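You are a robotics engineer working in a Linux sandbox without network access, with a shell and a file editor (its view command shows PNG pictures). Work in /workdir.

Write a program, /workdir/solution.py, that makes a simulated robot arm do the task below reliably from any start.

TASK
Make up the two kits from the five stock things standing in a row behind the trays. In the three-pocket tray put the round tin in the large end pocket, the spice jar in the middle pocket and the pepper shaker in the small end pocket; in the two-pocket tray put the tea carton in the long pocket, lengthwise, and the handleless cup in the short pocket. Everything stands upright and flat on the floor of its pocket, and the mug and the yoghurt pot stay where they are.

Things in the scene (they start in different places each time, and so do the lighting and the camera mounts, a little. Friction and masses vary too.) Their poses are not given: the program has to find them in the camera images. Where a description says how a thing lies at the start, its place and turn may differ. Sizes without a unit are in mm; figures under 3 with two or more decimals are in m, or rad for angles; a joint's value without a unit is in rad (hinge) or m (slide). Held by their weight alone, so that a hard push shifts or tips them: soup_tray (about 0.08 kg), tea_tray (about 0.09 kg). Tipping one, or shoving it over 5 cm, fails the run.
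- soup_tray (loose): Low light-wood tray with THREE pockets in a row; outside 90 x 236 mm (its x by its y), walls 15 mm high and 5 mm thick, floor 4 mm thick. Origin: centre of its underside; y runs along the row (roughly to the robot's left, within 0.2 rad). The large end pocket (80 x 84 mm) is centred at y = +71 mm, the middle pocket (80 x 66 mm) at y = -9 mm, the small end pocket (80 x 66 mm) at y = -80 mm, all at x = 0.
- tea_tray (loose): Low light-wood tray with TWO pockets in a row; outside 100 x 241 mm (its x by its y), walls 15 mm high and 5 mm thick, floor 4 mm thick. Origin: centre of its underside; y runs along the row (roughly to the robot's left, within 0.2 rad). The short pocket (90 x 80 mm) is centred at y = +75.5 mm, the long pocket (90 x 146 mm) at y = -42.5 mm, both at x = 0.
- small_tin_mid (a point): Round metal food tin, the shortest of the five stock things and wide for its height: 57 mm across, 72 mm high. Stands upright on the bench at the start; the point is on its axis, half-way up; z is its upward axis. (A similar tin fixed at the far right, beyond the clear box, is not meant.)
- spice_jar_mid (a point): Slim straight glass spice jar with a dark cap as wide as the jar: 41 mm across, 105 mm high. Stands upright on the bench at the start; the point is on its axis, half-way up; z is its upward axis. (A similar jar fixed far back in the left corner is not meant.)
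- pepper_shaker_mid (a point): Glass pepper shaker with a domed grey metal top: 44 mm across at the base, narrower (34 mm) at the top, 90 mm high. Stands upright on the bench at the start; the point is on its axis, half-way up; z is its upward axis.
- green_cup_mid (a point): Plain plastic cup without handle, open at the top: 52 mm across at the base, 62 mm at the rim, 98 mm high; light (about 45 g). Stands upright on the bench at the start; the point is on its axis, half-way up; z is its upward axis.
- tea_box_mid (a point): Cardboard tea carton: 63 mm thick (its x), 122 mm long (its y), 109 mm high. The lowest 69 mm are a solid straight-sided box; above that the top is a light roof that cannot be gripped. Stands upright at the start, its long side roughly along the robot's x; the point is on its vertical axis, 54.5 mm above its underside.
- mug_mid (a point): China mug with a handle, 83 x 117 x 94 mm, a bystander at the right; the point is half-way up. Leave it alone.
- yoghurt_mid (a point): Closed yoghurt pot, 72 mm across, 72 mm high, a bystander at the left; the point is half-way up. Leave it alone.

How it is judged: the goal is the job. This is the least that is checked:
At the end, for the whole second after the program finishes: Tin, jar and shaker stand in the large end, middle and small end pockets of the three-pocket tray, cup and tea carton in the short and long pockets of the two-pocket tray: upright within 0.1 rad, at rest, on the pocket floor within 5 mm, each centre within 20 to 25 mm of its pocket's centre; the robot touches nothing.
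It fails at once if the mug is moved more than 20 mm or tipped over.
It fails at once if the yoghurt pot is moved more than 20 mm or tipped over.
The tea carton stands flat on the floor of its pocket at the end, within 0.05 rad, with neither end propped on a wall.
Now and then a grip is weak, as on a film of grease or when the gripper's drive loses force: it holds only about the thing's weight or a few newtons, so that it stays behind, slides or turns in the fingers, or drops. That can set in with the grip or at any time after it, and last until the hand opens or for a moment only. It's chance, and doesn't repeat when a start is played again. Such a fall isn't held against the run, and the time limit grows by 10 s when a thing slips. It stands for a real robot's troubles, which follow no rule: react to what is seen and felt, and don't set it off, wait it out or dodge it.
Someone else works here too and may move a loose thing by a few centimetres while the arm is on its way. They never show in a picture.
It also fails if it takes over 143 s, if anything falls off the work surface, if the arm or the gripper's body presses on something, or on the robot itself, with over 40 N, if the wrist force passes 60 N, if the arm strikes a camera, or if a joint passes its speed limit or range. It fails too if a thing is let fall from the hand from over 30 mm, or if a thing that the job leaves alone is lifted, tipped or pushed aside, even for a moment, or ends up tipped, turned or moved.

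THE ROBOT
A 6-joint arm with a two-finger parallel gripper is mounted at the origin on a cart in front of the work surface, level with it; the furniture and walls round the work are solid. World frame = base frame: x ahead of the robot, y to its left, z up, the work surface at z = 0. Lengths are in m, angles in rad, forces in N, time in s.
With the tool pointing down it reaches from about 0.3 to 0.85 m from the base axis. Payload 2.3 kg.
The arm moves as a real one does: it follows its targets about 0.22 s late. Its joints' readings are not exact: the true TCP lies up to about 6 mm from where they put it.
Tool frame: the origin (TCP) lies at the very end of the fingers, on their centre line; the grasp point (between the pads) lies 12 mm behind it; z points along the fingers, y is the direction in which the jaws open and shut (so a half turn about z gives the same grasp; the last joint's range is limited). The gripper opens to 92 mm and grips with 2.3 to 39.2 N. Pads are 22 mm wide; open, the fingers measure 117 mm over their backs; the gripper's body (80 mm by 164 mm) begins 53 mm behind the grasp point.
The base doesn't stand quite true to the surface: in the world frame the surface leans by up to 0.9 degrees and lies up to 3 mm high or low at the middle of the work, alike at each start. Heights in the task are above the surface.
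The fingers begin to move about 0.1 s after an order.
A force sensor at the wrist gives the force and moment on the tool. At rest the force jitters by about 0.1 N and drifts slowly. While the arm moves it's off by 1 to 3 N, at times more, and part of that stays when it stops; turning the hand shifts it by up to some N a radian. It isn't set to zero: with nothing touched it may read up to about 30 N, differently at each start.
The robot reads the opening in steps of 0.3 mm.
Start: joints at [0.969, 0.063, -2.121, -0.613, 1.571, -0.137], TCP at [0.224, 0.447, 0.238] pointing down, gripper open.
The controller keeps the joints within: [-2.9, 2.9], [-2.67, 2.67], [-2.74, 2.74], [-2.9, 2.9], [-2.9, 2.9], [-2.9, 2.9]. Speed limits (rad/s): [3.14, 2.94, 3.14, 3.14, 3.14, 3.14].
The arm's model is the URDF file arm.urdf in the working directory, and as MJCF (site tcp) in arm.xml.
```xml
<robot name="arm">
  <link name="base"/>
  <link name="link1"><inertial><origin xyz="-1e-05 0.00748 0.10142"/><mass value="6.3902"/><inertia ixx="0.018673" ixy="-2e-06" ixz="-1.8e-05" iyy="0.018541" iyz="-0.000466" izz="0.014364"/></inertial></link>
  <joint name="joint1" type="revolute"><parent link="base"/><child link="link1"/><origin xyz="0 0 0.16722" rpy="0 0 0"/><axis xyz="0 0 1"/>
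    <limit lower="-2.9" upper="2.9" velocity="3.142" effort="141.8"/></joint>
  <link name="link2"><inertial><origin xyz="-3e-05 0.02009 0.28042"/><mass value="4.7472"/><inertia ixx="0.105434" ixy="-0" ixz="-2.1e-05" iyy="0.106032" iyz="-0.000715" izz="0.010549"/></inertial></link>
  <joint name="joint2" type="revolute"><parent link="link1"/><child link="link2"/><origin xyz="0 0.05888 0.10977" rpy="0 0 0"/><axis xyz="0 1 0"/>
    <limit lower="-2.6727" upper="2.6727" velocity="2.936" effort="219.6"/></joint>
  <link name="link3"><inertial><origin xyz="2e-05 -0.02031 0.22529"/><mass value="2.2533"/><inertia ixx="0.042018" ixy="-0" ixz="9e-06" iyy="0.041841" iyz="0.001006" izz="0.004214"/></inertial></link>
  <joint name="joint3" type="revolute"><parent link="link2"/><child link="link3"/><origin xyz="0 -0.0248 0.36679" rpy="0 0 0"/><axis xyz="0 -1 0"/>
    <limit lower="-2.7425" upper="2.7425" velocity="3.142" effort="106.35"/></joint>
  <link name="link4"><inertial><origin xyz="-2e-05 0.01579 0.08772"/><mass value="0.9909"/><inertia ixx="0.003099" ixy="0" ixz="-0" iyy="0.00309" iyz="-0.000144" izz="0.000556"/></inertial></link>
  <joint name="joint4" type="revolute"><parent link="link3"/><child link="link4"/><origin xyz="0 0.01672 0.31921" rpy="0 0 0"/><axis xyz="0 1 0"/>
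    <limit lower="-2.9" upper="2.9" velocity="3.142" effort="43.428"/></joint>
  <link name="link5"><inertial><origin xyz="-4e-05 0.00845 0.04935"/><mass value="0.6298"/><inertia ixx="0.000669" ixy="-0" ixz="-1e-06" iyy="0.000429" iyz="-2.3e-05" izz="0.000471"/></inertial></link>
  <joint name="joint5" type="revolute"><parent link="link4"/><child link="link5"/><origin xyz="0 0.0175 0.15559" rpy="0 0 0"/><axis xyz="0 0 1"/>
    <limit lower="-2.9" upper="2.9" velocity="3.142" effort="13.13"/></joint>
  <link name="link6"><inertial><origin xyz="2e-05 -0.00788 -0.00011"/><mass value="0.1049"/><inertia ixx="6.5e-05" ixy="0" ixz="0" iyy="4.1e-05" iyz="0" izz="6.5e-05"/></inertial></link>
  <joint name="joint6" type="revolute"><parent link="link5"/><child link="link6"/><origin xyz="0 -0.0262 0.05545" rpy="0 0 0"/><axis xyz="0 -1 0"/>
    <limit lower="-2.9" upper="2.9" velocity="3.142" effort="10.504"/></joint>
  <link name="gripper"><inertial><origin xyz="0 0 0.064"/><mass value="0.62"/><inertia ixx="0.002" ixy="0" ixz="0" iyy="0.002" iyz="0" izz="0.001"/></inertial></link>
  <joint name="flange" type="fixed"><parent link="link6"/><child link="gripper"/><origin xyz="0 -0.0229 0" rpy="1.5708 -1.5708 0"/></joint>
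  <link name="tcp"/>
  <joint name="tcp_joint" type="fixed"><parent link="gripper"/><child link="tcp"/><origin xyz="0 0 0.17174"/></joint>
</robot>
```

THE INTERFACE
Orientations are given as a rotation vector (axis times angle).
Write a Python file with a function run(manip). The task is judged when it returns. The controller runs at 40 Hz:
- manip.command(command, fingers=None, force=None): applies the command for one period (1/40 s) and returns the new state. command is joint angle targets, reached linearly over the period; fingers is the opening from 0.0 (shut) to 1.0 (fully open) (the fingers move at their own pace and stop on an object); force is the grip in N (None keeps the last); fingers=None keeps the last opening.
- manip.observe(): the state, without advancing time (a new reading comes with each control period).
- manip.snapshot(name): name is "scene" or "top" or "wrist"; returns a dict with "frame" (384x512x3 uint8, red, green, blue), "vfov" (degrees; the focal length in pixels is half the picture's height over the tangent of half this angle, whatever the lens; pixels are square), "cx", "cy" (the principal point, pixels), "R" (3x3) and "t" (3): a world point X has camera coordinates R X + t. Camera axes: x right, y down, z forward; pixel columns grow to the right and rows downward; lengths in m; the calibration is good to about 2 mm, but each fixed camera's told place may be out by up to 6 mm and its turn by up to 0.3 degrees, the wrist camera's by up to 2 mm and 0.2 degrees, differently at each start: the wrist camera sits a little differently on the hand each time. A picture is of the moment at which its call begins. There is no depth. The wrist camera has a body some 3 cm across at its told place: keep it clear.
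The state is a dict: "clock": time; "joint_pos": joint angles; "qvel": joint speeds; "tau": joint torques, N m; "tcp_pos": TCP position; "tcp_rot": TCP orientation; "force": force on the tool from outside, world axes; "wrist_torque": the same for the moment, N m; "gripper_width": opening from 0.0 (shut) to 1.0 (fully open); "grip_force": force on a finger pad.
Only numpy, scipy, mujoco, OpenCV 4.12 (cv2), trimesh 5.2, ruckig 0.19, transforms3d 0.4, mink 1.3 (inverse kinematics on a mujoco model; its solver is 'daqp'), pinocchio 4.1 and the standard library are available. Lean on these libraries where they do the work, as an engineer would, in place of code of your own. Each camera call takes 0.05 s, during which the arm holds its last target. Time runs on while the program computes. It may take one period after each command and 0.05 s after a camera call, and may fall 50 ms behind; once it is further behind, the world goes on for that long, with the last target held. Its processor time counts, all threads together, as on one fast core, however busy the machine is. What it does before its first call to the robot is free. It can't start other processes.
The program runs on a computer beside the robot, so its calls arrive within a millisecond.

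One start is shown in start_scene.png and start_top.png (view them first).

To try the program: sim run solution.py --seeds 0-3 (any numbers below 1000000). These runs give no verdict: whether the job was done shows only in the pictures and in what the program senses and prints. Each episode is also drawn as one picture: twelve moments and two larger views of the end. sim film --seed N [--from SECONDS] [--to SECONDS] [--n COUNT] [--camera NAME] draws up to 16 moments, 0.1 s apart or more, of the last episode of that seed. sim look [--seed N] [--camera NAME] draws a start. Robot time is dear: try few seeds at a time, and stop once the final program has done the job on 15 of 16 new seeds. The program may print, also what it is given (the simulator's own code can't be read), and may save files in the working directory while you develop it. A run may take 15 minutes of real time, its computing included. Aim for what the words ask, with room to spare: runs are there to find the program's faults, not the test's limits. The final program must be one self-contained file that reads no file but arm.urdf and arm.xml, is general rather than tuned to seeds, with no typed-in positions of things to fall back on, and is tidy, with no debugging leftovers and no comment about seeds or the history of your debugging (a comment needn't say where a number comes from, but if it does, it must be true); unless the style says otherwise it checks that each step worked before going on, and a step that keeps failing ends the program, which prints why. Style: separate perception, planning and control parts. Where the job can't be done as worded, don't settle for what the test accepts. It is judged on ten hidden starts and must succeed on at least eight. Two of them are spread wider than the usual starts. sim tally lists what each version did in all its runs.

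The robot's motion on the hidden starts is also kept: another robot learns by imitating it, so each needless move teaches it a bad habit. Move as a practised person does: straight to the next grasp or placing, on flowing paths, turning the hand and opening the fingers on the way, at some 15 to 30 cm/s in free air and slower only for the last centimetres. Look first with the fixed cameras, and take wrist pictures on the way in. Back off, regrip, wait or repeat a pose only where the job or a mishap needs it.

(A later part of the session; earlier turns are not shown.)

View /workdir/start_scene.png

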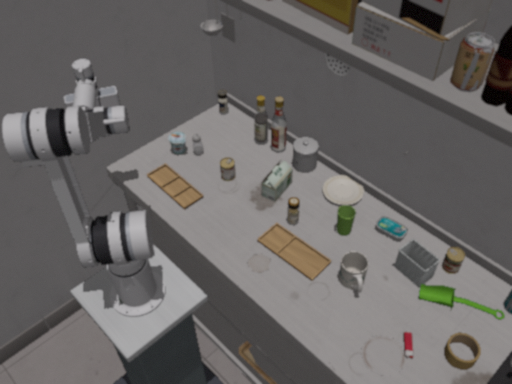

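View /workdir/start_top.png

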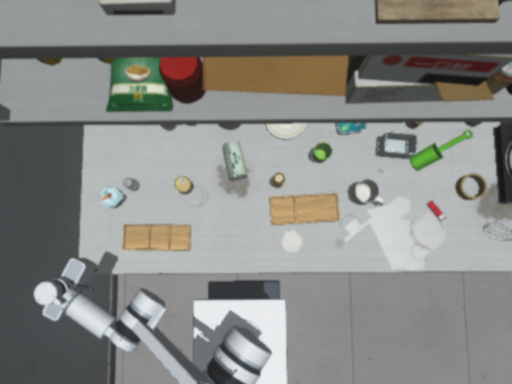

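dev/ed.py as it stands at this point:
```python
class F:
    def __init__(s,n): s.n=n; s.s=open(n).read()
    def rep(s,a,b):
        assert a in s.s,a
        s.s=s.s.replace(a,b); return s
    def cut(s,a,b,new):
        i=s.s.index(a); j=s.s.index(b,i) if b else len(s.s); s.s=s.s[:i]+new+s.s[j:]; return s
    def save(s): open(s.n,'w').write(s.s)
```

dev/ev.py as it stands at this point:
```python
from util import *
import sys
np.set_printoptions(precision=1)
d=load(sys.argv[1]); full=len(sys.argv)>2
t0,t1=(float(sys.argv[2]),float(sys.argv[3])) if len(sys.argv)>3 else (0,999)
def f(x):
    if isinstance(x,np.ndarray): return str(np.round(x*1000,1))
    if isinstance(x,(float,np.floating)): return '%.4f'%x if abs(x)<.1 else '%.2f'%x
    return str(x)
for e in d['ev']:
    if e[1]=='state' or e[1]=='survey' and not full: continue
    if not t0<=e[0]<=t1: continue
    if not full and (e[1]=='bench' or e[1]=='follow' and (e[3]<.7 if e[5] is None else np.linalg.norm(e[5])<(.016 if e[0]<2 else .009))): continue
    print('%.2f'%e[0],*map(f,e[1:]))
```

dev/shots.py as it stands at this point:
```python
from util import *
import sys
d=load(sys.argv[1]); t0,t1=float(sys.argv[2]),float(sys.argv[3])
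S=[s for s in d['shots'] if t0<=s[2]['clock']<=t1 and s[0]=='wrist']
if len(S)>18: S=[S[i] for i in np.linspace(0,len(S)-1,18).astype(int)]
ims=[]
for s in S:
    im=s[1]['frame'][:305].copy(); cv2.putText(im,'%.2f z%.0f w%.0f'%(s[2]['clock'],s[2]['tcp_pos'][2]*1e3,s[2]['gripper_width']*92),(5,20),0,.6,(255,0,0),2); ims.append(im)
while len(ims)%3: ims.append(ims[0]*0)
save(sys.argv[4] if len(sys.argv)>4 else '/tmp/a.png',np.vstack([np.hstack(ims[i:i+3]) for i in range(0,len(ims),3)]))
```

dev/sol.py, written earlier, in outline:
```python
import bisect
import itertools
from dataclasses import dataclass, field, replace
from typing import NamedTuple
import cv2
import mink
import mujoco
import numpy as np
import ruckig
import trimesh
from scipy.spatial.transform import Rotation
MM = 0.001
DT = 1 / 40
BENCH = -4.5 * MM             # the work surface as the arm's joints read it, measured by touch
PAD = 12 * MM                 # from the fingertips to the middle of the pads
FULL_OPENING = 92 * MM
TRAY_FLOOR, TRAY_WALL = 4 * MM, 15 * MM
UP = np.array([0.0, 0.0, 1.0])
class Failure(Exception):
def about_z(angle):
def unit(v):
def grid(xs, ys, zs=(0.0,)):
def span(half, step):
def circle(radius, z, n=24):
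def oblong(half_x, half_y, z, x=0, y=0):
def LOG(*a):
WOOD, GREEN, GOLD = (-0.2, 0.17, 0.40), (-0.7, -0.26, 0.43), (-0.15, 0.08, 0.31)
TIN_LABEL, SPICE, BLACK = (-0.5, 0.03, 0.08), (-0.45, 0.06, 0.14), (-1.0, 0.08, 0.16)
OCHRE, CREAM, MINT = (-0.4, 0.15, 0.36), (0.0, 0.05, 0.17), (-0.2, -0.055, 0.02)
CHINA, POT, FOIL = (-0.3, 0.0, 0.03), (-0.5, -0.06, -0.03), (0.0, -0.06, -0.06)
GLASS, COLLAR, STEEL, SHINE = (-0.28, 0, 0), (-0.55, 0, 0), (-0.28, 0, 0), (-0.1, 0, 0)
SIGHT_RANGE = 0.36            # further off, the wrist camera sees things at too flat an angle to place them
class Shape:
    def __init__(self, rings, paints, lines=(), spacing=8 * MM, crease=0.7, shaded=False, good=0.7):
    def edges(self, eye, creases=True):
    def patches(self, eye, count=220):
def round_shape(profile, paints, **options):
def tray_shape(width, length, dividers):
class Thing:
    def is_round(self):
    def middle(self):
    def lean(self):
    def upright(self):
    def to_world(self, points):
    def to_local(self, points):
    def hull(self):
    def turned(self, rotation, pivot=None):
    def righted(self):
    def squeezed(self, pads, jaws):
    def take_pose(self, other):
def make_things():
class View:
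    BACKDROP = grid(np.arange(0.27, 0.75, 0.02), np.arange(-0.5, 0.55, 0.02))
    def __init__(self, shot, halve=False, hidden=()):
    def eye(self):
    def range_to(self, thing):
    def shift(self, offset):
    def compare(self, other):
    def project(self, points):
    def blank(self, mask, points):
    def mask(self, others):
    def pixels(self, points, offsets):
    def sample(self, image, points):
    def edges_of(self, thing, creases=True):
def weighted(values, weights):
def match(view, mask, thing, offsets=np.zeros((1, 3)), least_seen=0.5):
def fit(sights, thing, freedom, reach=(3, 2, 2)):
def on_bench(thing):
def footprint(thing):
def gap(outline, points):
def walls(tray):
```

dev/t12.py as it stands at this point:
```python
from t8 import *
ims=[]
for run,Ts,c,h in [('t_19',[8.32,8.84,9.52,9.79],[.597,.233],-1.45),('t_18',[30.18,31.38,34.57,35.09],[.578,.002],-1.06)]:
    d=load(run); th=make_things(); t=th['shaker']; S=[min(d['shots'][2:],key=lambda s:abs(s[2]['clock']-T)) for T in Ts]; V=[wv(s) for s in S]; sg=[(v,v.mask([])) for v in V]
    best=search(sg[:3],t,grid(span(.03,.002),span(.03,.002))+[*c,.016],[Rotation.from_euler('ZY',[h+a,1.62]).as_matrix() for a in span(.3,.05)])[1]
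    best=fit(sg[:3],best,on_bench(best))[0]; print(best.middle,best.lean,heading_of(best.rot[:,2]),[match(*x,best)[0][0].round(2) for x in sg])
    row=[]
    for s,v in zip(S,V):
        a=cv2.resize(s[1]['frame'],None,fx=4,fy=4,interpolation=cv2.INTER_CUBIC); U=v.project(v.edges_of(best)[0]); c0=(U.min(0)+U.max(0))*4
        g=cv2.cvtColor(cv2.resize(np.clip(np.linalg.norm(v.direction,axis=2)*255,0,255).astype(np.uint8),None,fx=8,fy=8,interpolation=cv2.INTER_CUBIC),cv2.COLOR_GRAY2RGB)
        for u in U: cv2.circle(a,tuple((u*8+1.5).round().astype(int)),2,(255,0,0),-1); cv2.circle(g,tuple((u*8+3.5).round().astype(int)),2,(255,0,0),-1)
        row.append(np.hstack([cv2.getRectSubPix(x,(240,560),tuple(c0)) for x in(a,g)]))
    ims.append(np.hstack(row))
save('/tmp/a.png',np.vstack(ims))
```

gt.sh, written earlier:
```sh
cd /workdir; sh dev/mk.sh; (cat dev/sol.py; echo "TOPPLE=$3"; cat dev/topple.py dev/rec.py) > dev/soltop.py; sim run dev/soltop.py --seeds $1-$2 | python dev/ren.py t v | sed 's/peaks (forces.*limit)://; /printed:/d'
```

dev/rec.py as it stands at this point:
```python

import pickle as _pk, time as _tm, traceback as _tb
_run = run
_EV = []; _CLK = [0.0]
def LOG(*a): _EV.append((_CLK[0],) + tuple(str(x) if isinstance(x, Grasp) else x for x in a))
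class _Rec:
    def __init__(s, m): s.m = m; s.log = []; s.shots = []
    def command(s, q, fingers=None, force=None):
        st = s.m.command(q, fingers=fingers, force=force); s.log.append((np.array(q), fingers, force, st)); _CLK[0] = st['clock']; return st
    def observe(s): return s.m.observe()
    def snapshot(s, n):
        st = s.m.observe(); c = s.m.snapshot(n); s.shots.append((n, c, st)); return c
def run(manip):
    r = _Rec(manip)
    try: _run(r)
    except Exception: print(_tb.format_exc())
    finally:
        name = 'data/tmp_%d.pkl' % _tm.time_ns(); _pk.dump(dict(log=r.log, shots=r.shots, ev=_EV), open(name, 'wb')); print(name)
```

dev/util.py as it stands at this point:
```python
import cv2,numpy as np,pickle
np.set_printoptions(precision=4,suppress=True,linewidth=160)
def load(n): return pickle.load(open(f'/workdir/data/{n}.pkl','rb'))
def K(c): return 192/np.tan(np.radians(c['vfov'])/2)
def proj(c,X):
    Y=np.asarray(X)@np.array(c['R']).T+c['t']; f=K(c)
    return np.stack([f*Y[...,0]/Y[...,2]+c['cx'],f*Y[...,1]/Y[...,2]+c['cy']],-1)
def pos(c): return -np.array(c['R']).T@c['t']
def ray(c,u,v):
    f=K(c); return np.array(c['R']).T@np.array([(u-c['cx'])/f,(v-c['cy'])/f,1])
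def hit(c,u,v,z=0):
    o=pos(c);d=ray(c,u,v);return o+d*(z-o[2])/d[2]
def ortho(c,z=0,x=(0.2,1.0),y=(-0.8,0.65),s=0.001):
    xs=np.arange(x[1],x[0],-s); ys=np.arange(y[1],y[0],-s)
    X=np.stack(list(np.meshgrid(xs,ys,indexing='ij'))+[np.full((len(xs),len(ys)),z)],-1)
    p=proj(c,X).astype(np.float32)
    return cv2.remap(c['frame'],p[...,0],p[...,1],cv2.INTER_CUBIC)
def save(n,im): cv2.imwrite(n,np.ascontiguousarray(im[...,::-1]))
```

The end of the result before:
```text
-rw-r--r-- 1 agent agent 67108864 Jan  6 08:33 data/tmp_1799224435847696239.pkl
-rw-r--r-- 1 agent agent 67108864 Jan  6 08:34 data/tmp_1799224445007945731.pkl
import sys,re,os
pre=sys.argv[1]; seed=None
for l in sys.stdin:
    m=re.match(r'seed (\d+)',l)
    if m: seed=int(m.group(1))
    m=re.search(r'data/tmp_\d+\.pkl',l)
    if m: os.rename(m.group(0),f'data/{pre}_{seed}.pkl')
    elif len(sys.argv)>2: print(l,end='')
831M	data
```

```bash
cd /workdir/dev && export OPENBLAS_NUM_THREADS=1; cat > e1.py <<'E'
from ed import F
F('rec.py').rep("_pk.dump(dict(log=r.log, shots=r.shots, ev=_EV)","_pk.dump(dict(log=r.log, shots=[(n,dict(c,frame=cv2.imencode('.png',c['frame'])[1]),s) for n,c,s in r.shots], ev=_EV)").save()
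F('util.py').rep("def load(n): return pickle.load(open(f'/workdir/data/{n}.pkl','rb'))","""def load(n):
    d=pickle.load(open(f'/workdir/data/{n}.pkl','rb'))
    for s in d.get('shots',[]) if isinstance(d,dict) else []:
        if isinstance(s,tuple) and isinstance(s[1],dict) and s[1]['frame'].ndim==1: s[1]['frame']=cv2.imdecode(s[1]['frame'],1)
    return d""").save()
E
python e1.py;  sh gt.sh 20 21 "dict(jar='wall',carton='wall',tin='wall',cup='wall')"
```

```text
seed 20: stopped at 52.32 s: the arm or the gripper's body pressed on something with over 40 N (arm wrist1 on bench_c0) (52.32 s, 1.82 s of it while the program computed)
   {'wrist_N': 9.92, 'joint_speed': 0.56}; upsets: ['small_tin was moved 26 mm at 12.3 s']
    6.1 s: TEST toppled carton.
    13.6 s: the shaker got only a weak grip.
    25.6 s: TEST toppled cup.
    35.0 s: TEST toppled jar.
seed 21: ran (27.36 s, 5.16 s of it while the program computed)
   {'wrist_N': 6.75, 'joint_speed': 0.27}
    7.3 s: TEST toppled jar.
    18.3 s: the jar is not where it was.
    Traceback (most recent call last):
      File "/workdir/dev/soltop.py", line 1599, in work
        self.approach(thing, grasp)
        ~~~~~~~~~~~~~^^^^^^^^^^^^^^
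      File "/workdir/dev/soltop.py", line 1377, in approach
        raise Mishap(f"the {thing.name} is not where it was", thing)
    program.Mishap: the jar is not where it was
    
    During handling of the above exception, another exception occurred:
    
    Traceback (most recent call last):
      File "/workdir/dev/soltop.py", line 1674, in run
        try: _run(r)
             ~~~~^^^
      File "/workdir/dev/soltop.py", line 1632, in run
        Job(manip, kinematics, things).work()
        ~~~~~~~~~~~~~~~~~~~~~~~~~~~~~~~~~~~^^
      File "/workdir/dev/soltop.py", line 1605, in work
        self.recover(mishap)
        ~~~~~~~~~~~~^^^^^^^^
      File "/workdir/dev/soltop.py", line 1541, in recover
        self.seek(thing)
        ~~~~~~~~~^^^^^^^
      File "/workdir/dev/soltop.py", line 1556, in seek
        world.find(views, thing, [0.5, 0], 0.62)
        ~~~~~~~~~~^^^^^^^^^^^^^^^^^^^^^^^^^^^^^^
      File "/workdir/dev/soltop.py", line 590, in find
        spots = spots[np.max([view.sample(view.busy * mask, spots + UP * 0.03)[0] for view, mask in sights], axis=0) > 0.15]
                              ~~~~~~~~~~~^^^^^^^^^^^^^^^^^^^^^^^^^^^^^^^^^^^^^
      File "/workdir/dev/soltop.py", line 296, in sample
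        return cv2.remap(image, *self.pixels(points, np.zeros((1, 3))), cv2.INTER_LINEAR)
               ~~~~~~~~~^^^^^^^^^^^^^^^^^^^^^^^^^^^^^^^^^^^^^^^^^^^^^^^^^^^^^^^^^^^^^^^^^
    cv2.error: OpenCV(4.12.0) /io/opencv/modules/imgproc/src/imgwarp.cpp:1713: error: (-215:Assertion failed) dst.cols < SHRT_MAX && dst.rows < SHRT_MAX && src.cols < SHRT_MAX && src.rows < SHRT_MAX in function 'remap'
    
    
seed 20 drawn, picture: /workdir/pics/film_59_20.png
seed 21 drawn, picture: /workdir/pics/film_59_21.png
2 run
```

View /workdir/pics/film_59_20.png

```bash
cd /workdir/dev && export OPENBLAS_NUM_THREADS=1; python ev.py t_20 0 62 | grep -v "follow\|hold" | cut -c1-220; echo; python ev.py t_21 7 30 | grep -v "follow [^j]" | cut -c1-220; python shots.py t_21 7 28 /tmp/b.png; cat ../arm.xml | head -80
```

View /tmp/b.png

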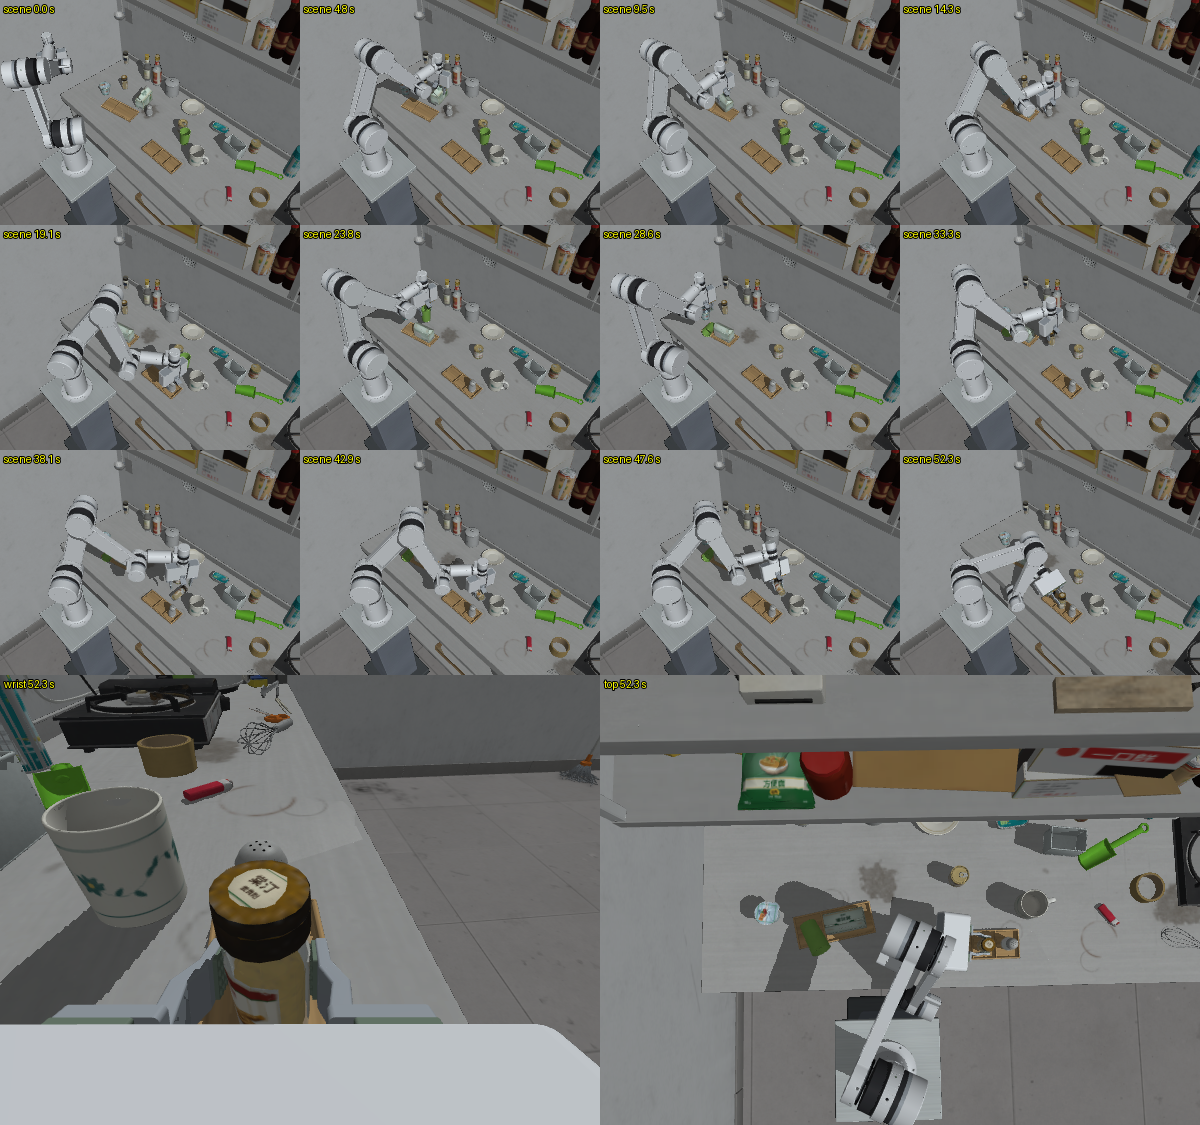

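```text
0.00 survey tea tray 0.96 [443.5 153.8  -4.5]
0.00 survey soup tray 0.99 [ 372.8 -298.6   -4.5]
0.00 survey cup 0.93 [ 543.3 -315.3   -4.5]
0.00 survey tin 1.07 [ 603.5 -248.8   -4.5]
0.00 survey jar 0.98 [604.7 290.2  -4.5]
0.00 survey carton 0.65 [599.4  90.2  -4.5]
0.00 survey yoghurt 0.57 [479.9 345.8  -4.5]
0.00 survey mug 0.83 [ 488.9 -447.7   -4.5]
0.00 survey shaker 0.54 [543.9 -24.3  -4.5]
0.00 grasp carton Grasp(point=array([0.   , 0.   , 0.065]), yaw=np.float64(0.2939264104184628), tilt=0, opening=0.089, cost=np.float64(0.0)) 1.06
0.00 approach carton
3.92 grip carton 0.0631 13.99 [ 0.7 -0.7  1.9]
6.09 MISHAP TEST toppled carton
6.09 grasp carton Grasp(point=array([0.   , 0.   , 0.065]), yaw=np.float64(0.2847528547787117), tilt=0, opening=0.089, cost=np.float64(0.0)) 0.74
6.09 approach carton
7.82 grip carton 0.0633 13.97 [ 0.5 -0.   1.5]
10.47 touch carton 0.0002 [-545.9  378.7 2182.5]
10.72 grasp shaker Grasp(point=array([0.   , 0.   , 0.054]), yaw=np.float64(1.466076571675233), tilt=0, opening=0.064, cost=0.0) 1.17
10.72 approach shaker
13.24 grip shaker 0.0371 14.71 [ 0.4 -0.5  1.3]
13.62 MISHAP the shaker got only a weak grip
13.79 grasp shaker Grasp(point=array([0.   , 0.   , 0.054]), yaw=np.float64(1.4660765716752338), tilt=0, opening=0.064, cost=0.0) 0.73
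13.79 approach shaker
15.19 grip shaker 0.0374 14.26 [-0.3  0.   0.6]
18.54 touch shaker -0.0007 [-729.3 -622.5 4344.6]
18.79 grasp cup Grasp(point=array([0.   , 0.   , 0.068]), yaw=np.float64(1.466076571675233), tilt=0, opening=0.085, cost=0.0) 0.87
18.79 approach cup
21.32 grip cup 0.0584 14.30 [ 0.3 -0.4  1.7]
25.62 MISHAP TEST toppled cup
28.24 cand cup 0.87 1.53 [401.8 211.   27.2]
28.24 cand cup 0.52 1.61 [436.1 192.3  42. ]
28.24 cand cup 0.70 1.57 [402.1 211.8  41.3]
28.24 cand cup 0.47 1.56 [436.1 195.7  41.4]
28.24 cand cup 0.60 1.56 [408.6 207.9  41.2]
28.24 grasp cup None inf
28.24 grasp jar Grasp(point=array([0.   , 0.   , 0.066]), yaw=np.float64(1.6755160819145538), tilt=0, opening=0.067, cost=0.0) 0.79
28.24 approach jar
31.01 grip jar 0.0405 14.10 [0.3 0.1 1. ]
35.03 MISHAP TEST toppled jar
37.53 cand jar 0.78 1.60 [ 496.6 -306.1   14.1]
37.53 cand jar 0.31 1.56 [ 449.5 -304.6   15.4]
37.53 cand jar 0.53 1.59 [ 497.1 -310.6   14.4]
37.53 cand jar 0.29 1.56 [ 497.3 -295.8   15.1]
37.53 cand jar 0.28 1.55 [ 342.5 -378.    15.6]
37.53 grasp cup None inf
37.53 grasp jar Grasp(point=array([-2.98593046e-06,  5.99757415e-03,  4.70794264e-02]), yaw=np.float64(-0.009418425352459625), tilt=np.float64(0.0), opening=0.067, cost=1.0) 24.68
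37.53 approach jar
40.48 grip jar 0.0405 14.06 [ 0.5 -0.4  1.8]
44.09 touch jar -0.0009 [ -25.   262.6 2262.2]
44.34 grasp cup None inf
44.34 grasp jar Grasp(point=array([1.35531882e-06, 1.99999938e-03, 5.77492025e-02]), yaw=np.float64(1.2566393049921376), tilt=np.float64(0.44999999999999996), opening=0.067, cost=0.2) 4.83
44.34 approach jar
46.69 grip jar 0.0405 14.06 [ 0.4 -0.3  1.6]

7.33 MISHAP TEST toppled jar
7.33 follow jar 0.77 0.35 None [460.4 252.6  -0.5]
9.86 cand jar 0.0260 1.56 [349.8 227.2  15.5]
9.86 cand jar 0.0829 0.0000 [444.3 265.9  48. ]
9.86 cand jar -0.0249 1.57 [367.6 330.8  15.5]
9.86 cand jar 0.0484 1.58 [368.8 360.7  15.4]
9.86 cand jar 0.0652 1.59 [431.7 169.9  14.5]
9.86 cand jar -0.0415 0.18 [444.3 260.6  54.2]
9.86 cand jar -0.0425 0.17 [445.  260.6  53.8]
9.86 cand jar -0.0502 0.17 [446.3 260.6  53.6]
9.86 cand jar -0.19 0.19 [453.5 257.9  55. ]
9.86 cand jar -0.16 0.19 [448.8 259.2  55.1]
9.86 cand jar -0.10 0.19 [442.3 254.7  55.4]
9.86 cand jar -0.0423 0.23 [444.5 255.8  54.3]
9.86 cand jar -0.0094 0.22 [434.3 267.5  54.4]
9.86 cand jar -0.0041 0.16 [447.3 262.2  54.1]
9.86 cand jar 0.25 0.0000 [440.6 247.   48. ]
9.86 cand jar 0.17 1.58 [390.7 244.1  15.4]
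9.86 cand jar 0.14 1.58 [369.7 342.2  15.5]
9.86 cand jar 0.15 1.57 [552.5 209.3  15.5]
9.86 cand jar 0.0988 1.57 [384.9 365.2  15.6]
9.86 cand jar 0.14 0.22 [449.9 254.7  54.9]
9.86 cand jar 0.14 0.18 [446.7 259.7  54.9]
9.86 cand jar 0.0717 0.19 [450.6 257.9  55. ]
9.86 cand jar 0.0546 0.20 [451.1 244.4  54.8]
9.86 cand jar 0.11 0.21 [450.1 241.9  54.7]
9.86 cand jar 0.12 0.17 [446.6 242.   54.7]
9.86 cand jar 0.17 0.19 [442.4 240.4  54.5]
9.86 cand jar 0.20 0.18 [444.7 241.6  54.7]
9.86 cand jar 0.29 0.19 [436.6 243.7  55.1]
9.86 cand jar 0.22 0.20 [442.  260.3  54.7]
9.86 cand jar 0.26 0.16 [448.8 260.3  55. ]
12.97 cand jar 0.0734 0.0000 [434.6 272.3  48. ]
12.97 cand jar 0.14 1.57 [229.6 279.5  15.2]
12.97 cand jar 0.12 1.57 [378.9 393.4  15.5]
12.97 cand jar 0.16 1.58 [231.4 261.1  15.7]
12.97 cand jar 0.0737 1.57 [194.8 234.9  15.4]
12.97 cand jar 0.0194 0.21 [446.3 284.2  55.2]
12.97 cand jar 0.0112 0.19 [447.8 282.7  55.1]
12.97 cand jar -0.0374 0.17 [442.6 269.9  54.9]
12.97 cand jar -0.0554 0.19 [449.4 264.7  55.2]
12.97 cand jar -0.0292 0.17 [443.9 269.4  54.5]
12.97 cand jar -0.0163 0.18 [446.1 269.4  55.1]
12.97 cand jar -0.0793 0.20 [444.7 267.   55.2]
12.97 cand jar 0.0420 0.19 [435.3 272.6  55. ]
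12.97 cand jar 0.10 0.18 [434.4 272.9  55.3]
12.97 cand jar 0.0454 0.21 [432.2 278.8  55.1]
12.97 cand jar 0.0117 0.18 [430.5 264.5  54.8]
12.97 cand jar 0.39 1.56 [192.5 234.6  15.5]
12.97 cand jar 0.44 1.56 [191.  239.9  15.4]
12.97 cand jar 0.34 0.0000 [493.5 -29.9  48. ]
12.97 cand jar 0.22 1.57 [228.3 258.9  15.5]
12.97 cand jar 0.18 1.58 [193.5 234.9  15.5]
12.97 follow jar 0.54 0.44 [-0.9  0.7 -0.4] [243.5 240.   14.9]
12.97 grasp jar Grasp(point=array([3.53025377e-07, 1.99967675e-03, 5.77859552e-02]), yaw=np.float64(0.01966676174635007), tilt=np.float64(0.44999999999999996), opening=0.067, cost=0.2) 23.97
12.97 approach jar
16.22 follow jar 0.91 0.35 None [242.6 240.8  14.5]
16.74 follow jar 1.00 0.35 None [242.6 240.8  14.5]
17.02 follow jar 1.00 0.35 None [242.6 240.8  14.5]
17.22 follow jar 1.00 0.35 None [242.6 240.8  14.5]
17.39 follow jar 1.00 0.35 None [242.6 240.8  14.5]
17.59 follow jar 1.00 0.35 None [242.6 240.8  14.5]
17.77 follow jar 1.00 0.35 None [242.6 240.8  14.5]
17.97 follow jar 1.00 0.35 None [242.6 240.8  14.5]
18.14 follow jar 1.00 0.35 None [242.6 240.8  14.5]
18.27 follow jar 1.00 0.35 None [242.6 240.8  14.5]
18.27 MISHAP the jar is not where it was
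21.84 cand jar 0.14 1.57 [316.8 203.4  15.7]
21.84 cand jar 0.0546 1.60 [317.3 213.6  15.8]
21.84 cand jar 0.0733 0.0000 [271.4 133.5  48. ]
21.84 cand jar -0.0385 1.57 [236.2 295.4  15.6]
21.84 cand jar 0.11 1.58 [318.  197.1  15.9]
21.84 cand jar 0.13 1.57 [314.5 188.9  15.6]
21.84 cand jar 0.0999 1.57 [313.5 312.5  15.5]
21.84 cand jar 0.11 1.57 [276.9 300.8  15.5]
21.84 cand jar 0.0905 1.57 [311.1 326.6  15.5]
21.84 cand jar 0.0506 0.0000 [270.9 131.7  48. ]
24.45 cand jar 0.14 0.0000 [450.4 302.5  52. ]
24.45 cand jar 0.14 1.57 [225.9 -37.2  15.6]
24.45 cand jar 0.0936 1.56 [227.5 190.4  15.5]
24.45 cand jar 0.14 1.59 [335.8 191.9  15.8]
24.45 cand jar 0.0986 1.59 [335.9 193.9  15.4]
24.45 cand jar 0.0039 0.19 [452.6 316.6  55. ]
24.45 cand jar 0.0267 0.19 [453.9 316.3  54.9]
24.45 cand jar -0.0416 0.17 [451.5 309.7  55. ]
24.45 cand jar -0.0160 0.15 [449.2 307.3  54.7]
24.45 cand jar -0.0278 0.15 [449.8 302.6  54.9]
24.45 cand jar 0.0242 0.14 [451.7 302.3  55.1]
24.45 cand jar -0.0085 0.20 [450.2 297.8  55.5]
24.45 cand jar -0.0648 0.19 [445.7 300.3  55.4]
24.45 cand jar -0.0577 0.19 [441.8 304.4  55.2]
24.45 cand jar -0.0247 0.21 [440.3 307.4  55.1]
24.45 cand jar 0.0254 0.21 [439.5 306.6  54.7]
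24.45 cand jar 0.25 1.57 [227.8 202.4  15.5]
24.45 cand jar 0.20 1.57 [225.6 -32.4  15.4]
24.45 cand jar 0.23 1.58 [185.8 165.8  15.5]
24.45 cand jar 0.13 1.57 [230.6 291.2  15.5]
24.45 cand jar 0.23 0.0000 [399.  174.9  52. ]
24.45 cand jar 0.0789 0.20 [408.5 171.   54.9]
24.45 cand jar 0.15 0.17 [412.1 168.8  54.8]
24.45 cand jar 0.15 0.19 [399.3 167.4  54.8]
24.45 cand jar 0.0882 0.18 [394.5 171.6  54.8]
24.45 cand jar 0.24 0.19 [390.6 172.3  54.8]
24.45 cand jar 0.20 0.20 [389.4 175.4  54.8]
24.45 cand jar 0.12 0.21 [390.6 180.9  54.9]
24.45 cand jar 0.0939 0.21 [394.3 185.   54.9]
<mujoco model="arm">
  <compiler angle="radian" eulerseq="XYZ"/>
  <worldbody>
    <body name="link1" pos="0 0 0.16722" euler="0 0 0">
      <joint name="joint1" axis="0 0 1" range="-2.9 2.9" armature="4.05"/>
      <inertial pos="-1e-05 0.00748 0.10142" mass="6.3902" fullinertia="0.018673 0.018541 0.014364 -2e-06 -1.8e-05 -0.000466"/>
      <body name="link2" pos="0 0.05888 0.10977" euler="0 0 0">
        <joint name="joint2" axis="0 1 0" range="-2.6727 2.6727" armature="10.9"/>
        <inertial pos="-3e-05 0.02009 0.28042" mass="4.7472" fullinertia="0.105434 0.106032 0.010549 -0 -2.1e-05 -0.000715"/>
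        <body name="link3" pos="0 -0.0248 0.36679" euler="0 0 0">
          <joint name="joint3" axis="0 -1 0" range="-2.7425 2.7425" armature="3.7"/>
          <inertial pos="2e-05 -0.02031 0.22529" mass="2.2533" fullinertia="0.042018 0.041841 0.004214 -0 9e-06 0.001006"/>
          <body name="link4" pos="0 0.01672 0.31921" euler="0 0 0">
            <joint name="joint4" axis="0 1 0" range="-2.9 2.9" armature="0.342"/>
            <inertial pos="-2e-05 0.01579 0.08772" mass="0.9909" fullinertia="0.003099 0.00309 0.000556 0 -0 -0.000144"/>
            <body name="link5" pos="0 0.0175 0.15559" euler="0 0 0">
              <joint name="joint5" axis="0 0 1" range="-2.9 2.9" armature="0.0969"/>
              <inertial pos="-4e-05 0.00845 0.04935" mass="0.6298" fullinertia="0.000669 0.000429 0.000471 -0 -1e-06 -2.3e-05"/>
              <body name="link6" pos="0 -0.0262 0.05545" euler="0 0 0">
                <joint name="joint6" axis="0 -1 0" range="-2.9 2.9" armature="0.0609"/>
                <inertial pos="2e-05 -0.00788 -0.00011" mass="0.1049" fullinertia="6.5e-05 4.1e-05 6.5e-05 0 0 0"/>
                <body name="gripper" pos="0 -0.0229 0" euler="1.5708 -1.5708 0">
                  <inertial pos="0 0 0.064" mass="0.62" diaginertia="0.002 0.002 0.001"/>
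                  <site name="tcp" pos="0 0 0.17174"/>
                </body>
              </body>
            </body>
          </body>
        </body>
      </body>
    </body>
  </worldbody>
</mujoco>
```

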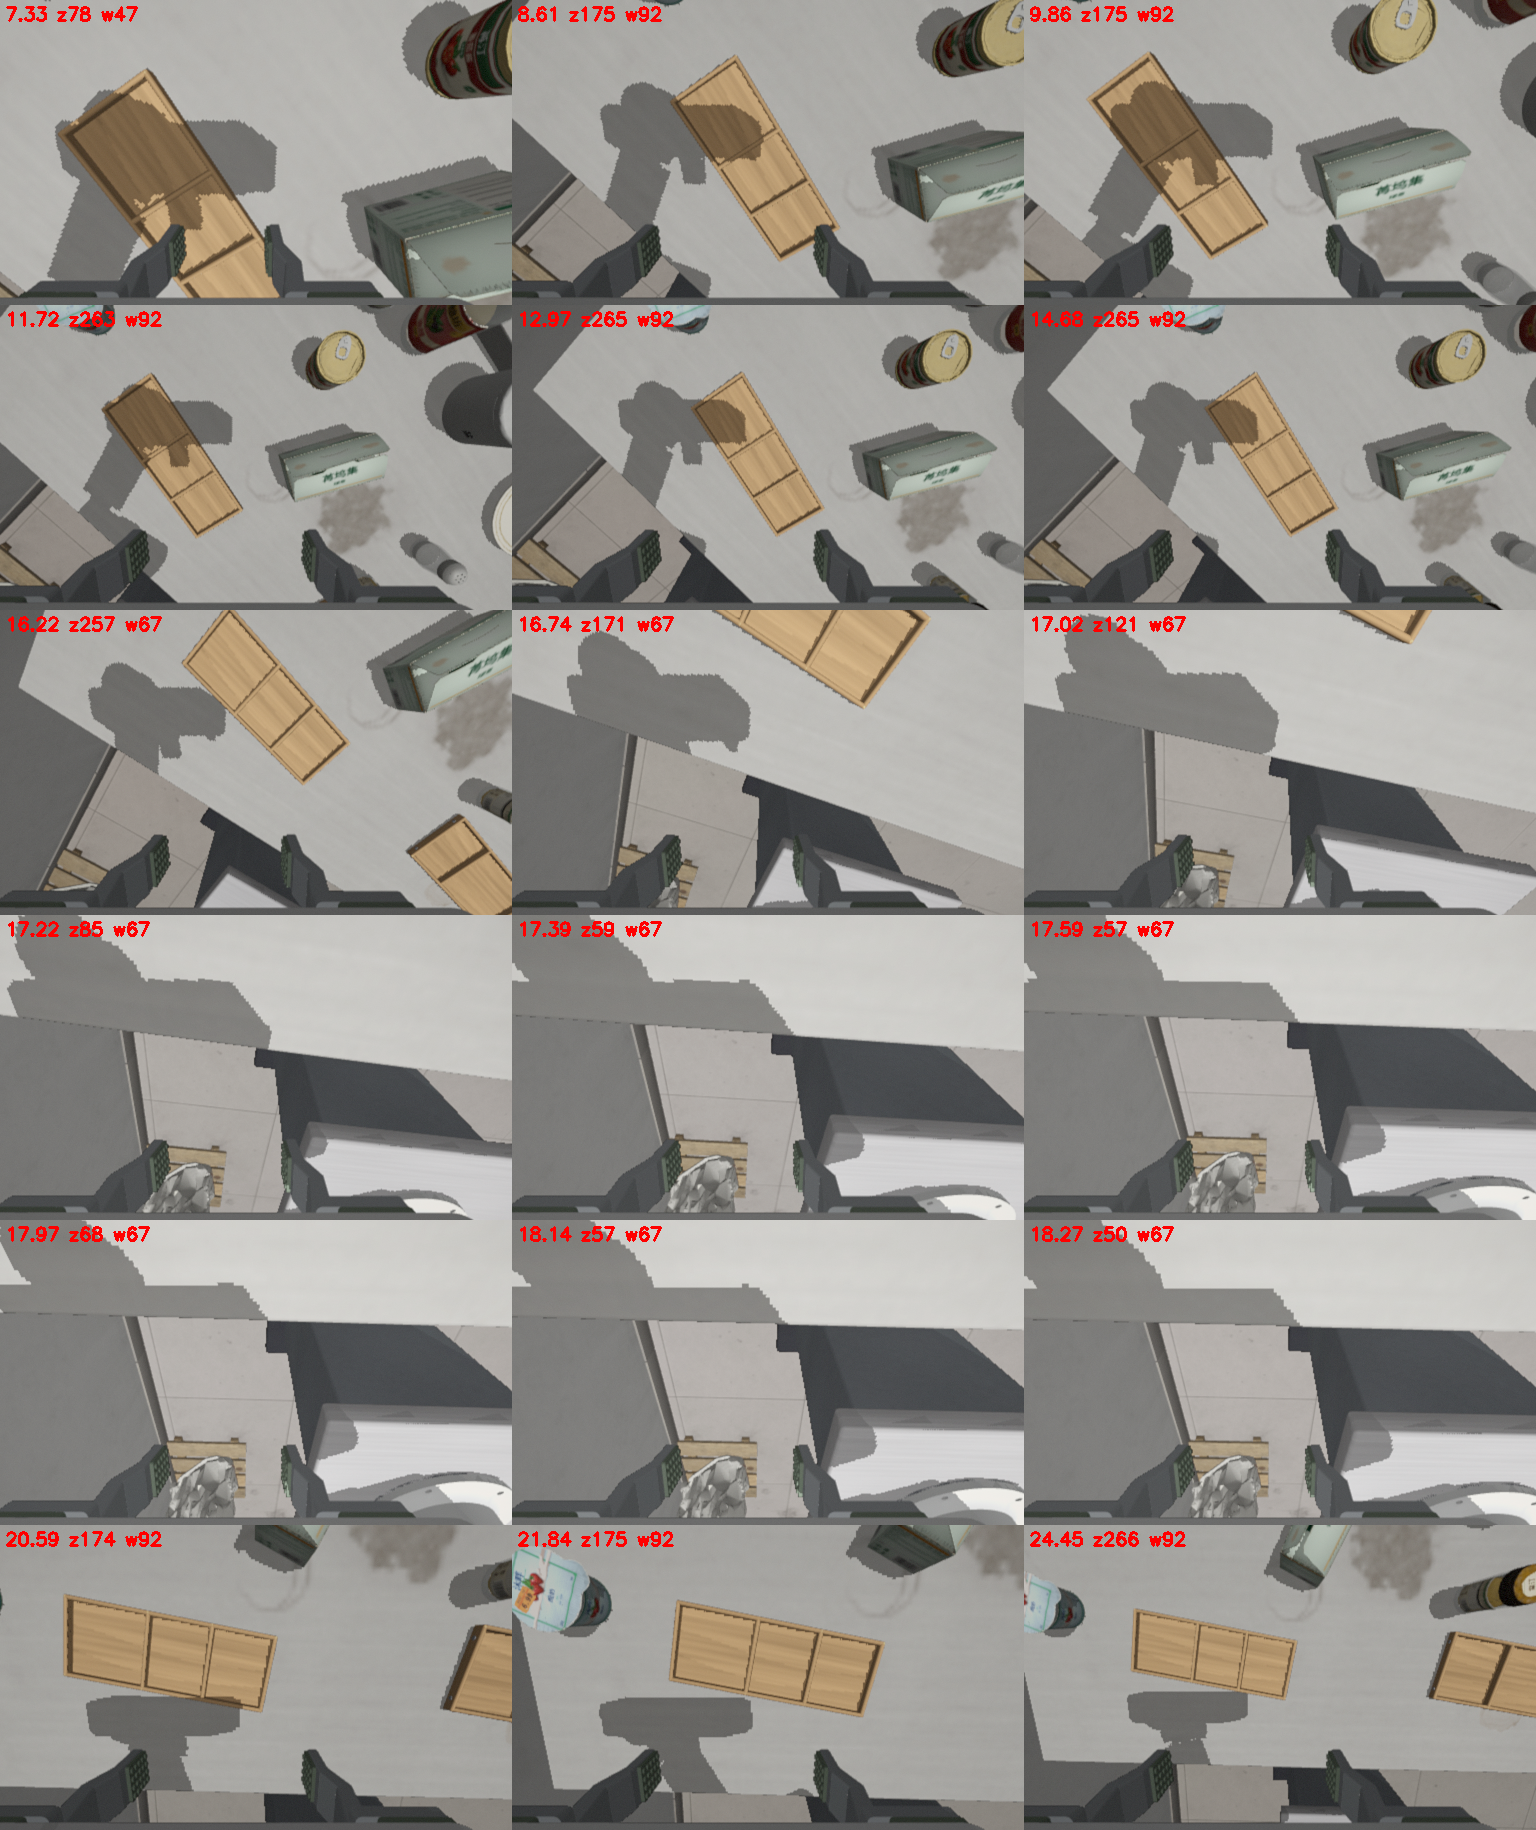

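```bash
cd /workdir/dev && export OPENBLAS_NUM_THREADS=1; ls data ../data 2>/dev/null | head -5; cat > t12.py <<'E'
from util import *
from sol import *
import os; os.chdir('/workdir')
k=Kinematics(); m=k.model; dd=mujoco.MjData(m)
for n in ['t_20','r_10','r_12']:
    d=load(n); Z=[]
    for q,f,fo,s in d['log']:
        dd.qpos[:]=s['joint_pos']; mujoco.mj_kinematics(m,dd); Z.append(dd.xpos[4].copy())
    Z=np.array(Z); i=Z[:,2].argmin(); s=d['log'][i][3]; R=Rotation.from_rotvec(s['tcp_rot']).as_matrix()
    print(n,s['clock'],Z[i],s['joint_pos'],s['tcp_pos'],R[:,2])
    pose=np.array([[*s['tcp_pos'],heading_of(np.cross(R[:,1],R[:,2])[:2]),np.arccos(-R[2,2])]]); 
    for sg in (1,-1):
        pose[0,4]*=sg; print(np.abs(hand_rotation(pose)[0]-R).max(), placed(np.zeros((1,3)),pose)[0,1:].min(0), placed(np.zeros((1,3)),pose)[0,13:17])
d=load('s_3'); save('/tmp/a.png',ortho(d['top'],z=-.0045,x=(.15,.95),y=(-.8,.7)))
E
python t12.py
```

View /tmp/a.png

```text
../data:
f_0.pkl
f_1.pkl
f_10.pkl
f_11.pkl
t_20 52.2917 [ 0.2223 -0.0507  0.0353] [-0.4488  1.4497 -2.1524 -2.6516  0.5533  0.8734] [ 0.3638 -0.308   0.0636] [-0.0939 -0.8991 -0.4276]
1.8079301669450016 [ 0.2192 -0.5097  0.1626] [[ 0.231  -0.4486  0.2816]
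 [ 0.2641 -0.4262  0.2816]
 [ 0.2972 -0.4038  0.2816]
 [ 0.3304 -0.3814  0.2816]]
0.0022231637974843843 [ 0.1423 -0.149   0.0189] [[ 0.1785 -0.113   0.0324]
 [ 0.1894 -0.0746  0.0324]
 [ 0.2003 -0.0361  0.0324]
 [ 0.2113  0.0024  0.0324]]
r_10 5.825 [0.3589 0.1438 0.2569] [ 0.2493  0.7457 -1.9611 -1.1378  1.5709 -0.798 ] [0.5595 0.2129 0.0365] [ 0.0017  0.0005 -1.    ]
0.0030361909960758223 [0.3047 0.0682 0.2025] [[0.3848 0.0824 0.2027]
 [0.3706 0.1198 0.2027]
 [0.3563 0.1572 0.2027]
 [0.3421 0.1946 0.2027]]
0.0011800031382783196 [0.3043 0.0677 0.2021] [[0.3843 0.0819 0.2022]
 [0.3701 0.1193 0.2022]
 [0.3559 0.1567 0.2022]
 [0.3417 0.1941 0.2022]]
r_12 32.7 [ 0.4078 -0.0107  0.2574] [-0.151   0.7721 -1.8841 -1.0891  1.5705 -1.8265] [ 0.6199 -0.0253  0.0374] [ 0.0035 -0.0008 -1.    ]
0.0034240671992787084 [ 0.3676 -0.0817  0.2032] [[ 0.4076 -0.0762  0.2032]
 [ 0.4092 -0.0362  0.2032]
 [ 0.4108  0.0038  0.2032]
 [ 0.4123  0.0437  0.2032]]
0.004770377395058349 [ 0.3677 -0.0831  0.2034] [[ 0.4076 -0.0772  0.2035]
 [ 0.4093 -0.0372  0.2035]
 [ 0.411   0.0027  0.2035]
 [ 0.4127  0.0427  0.2035]]
```

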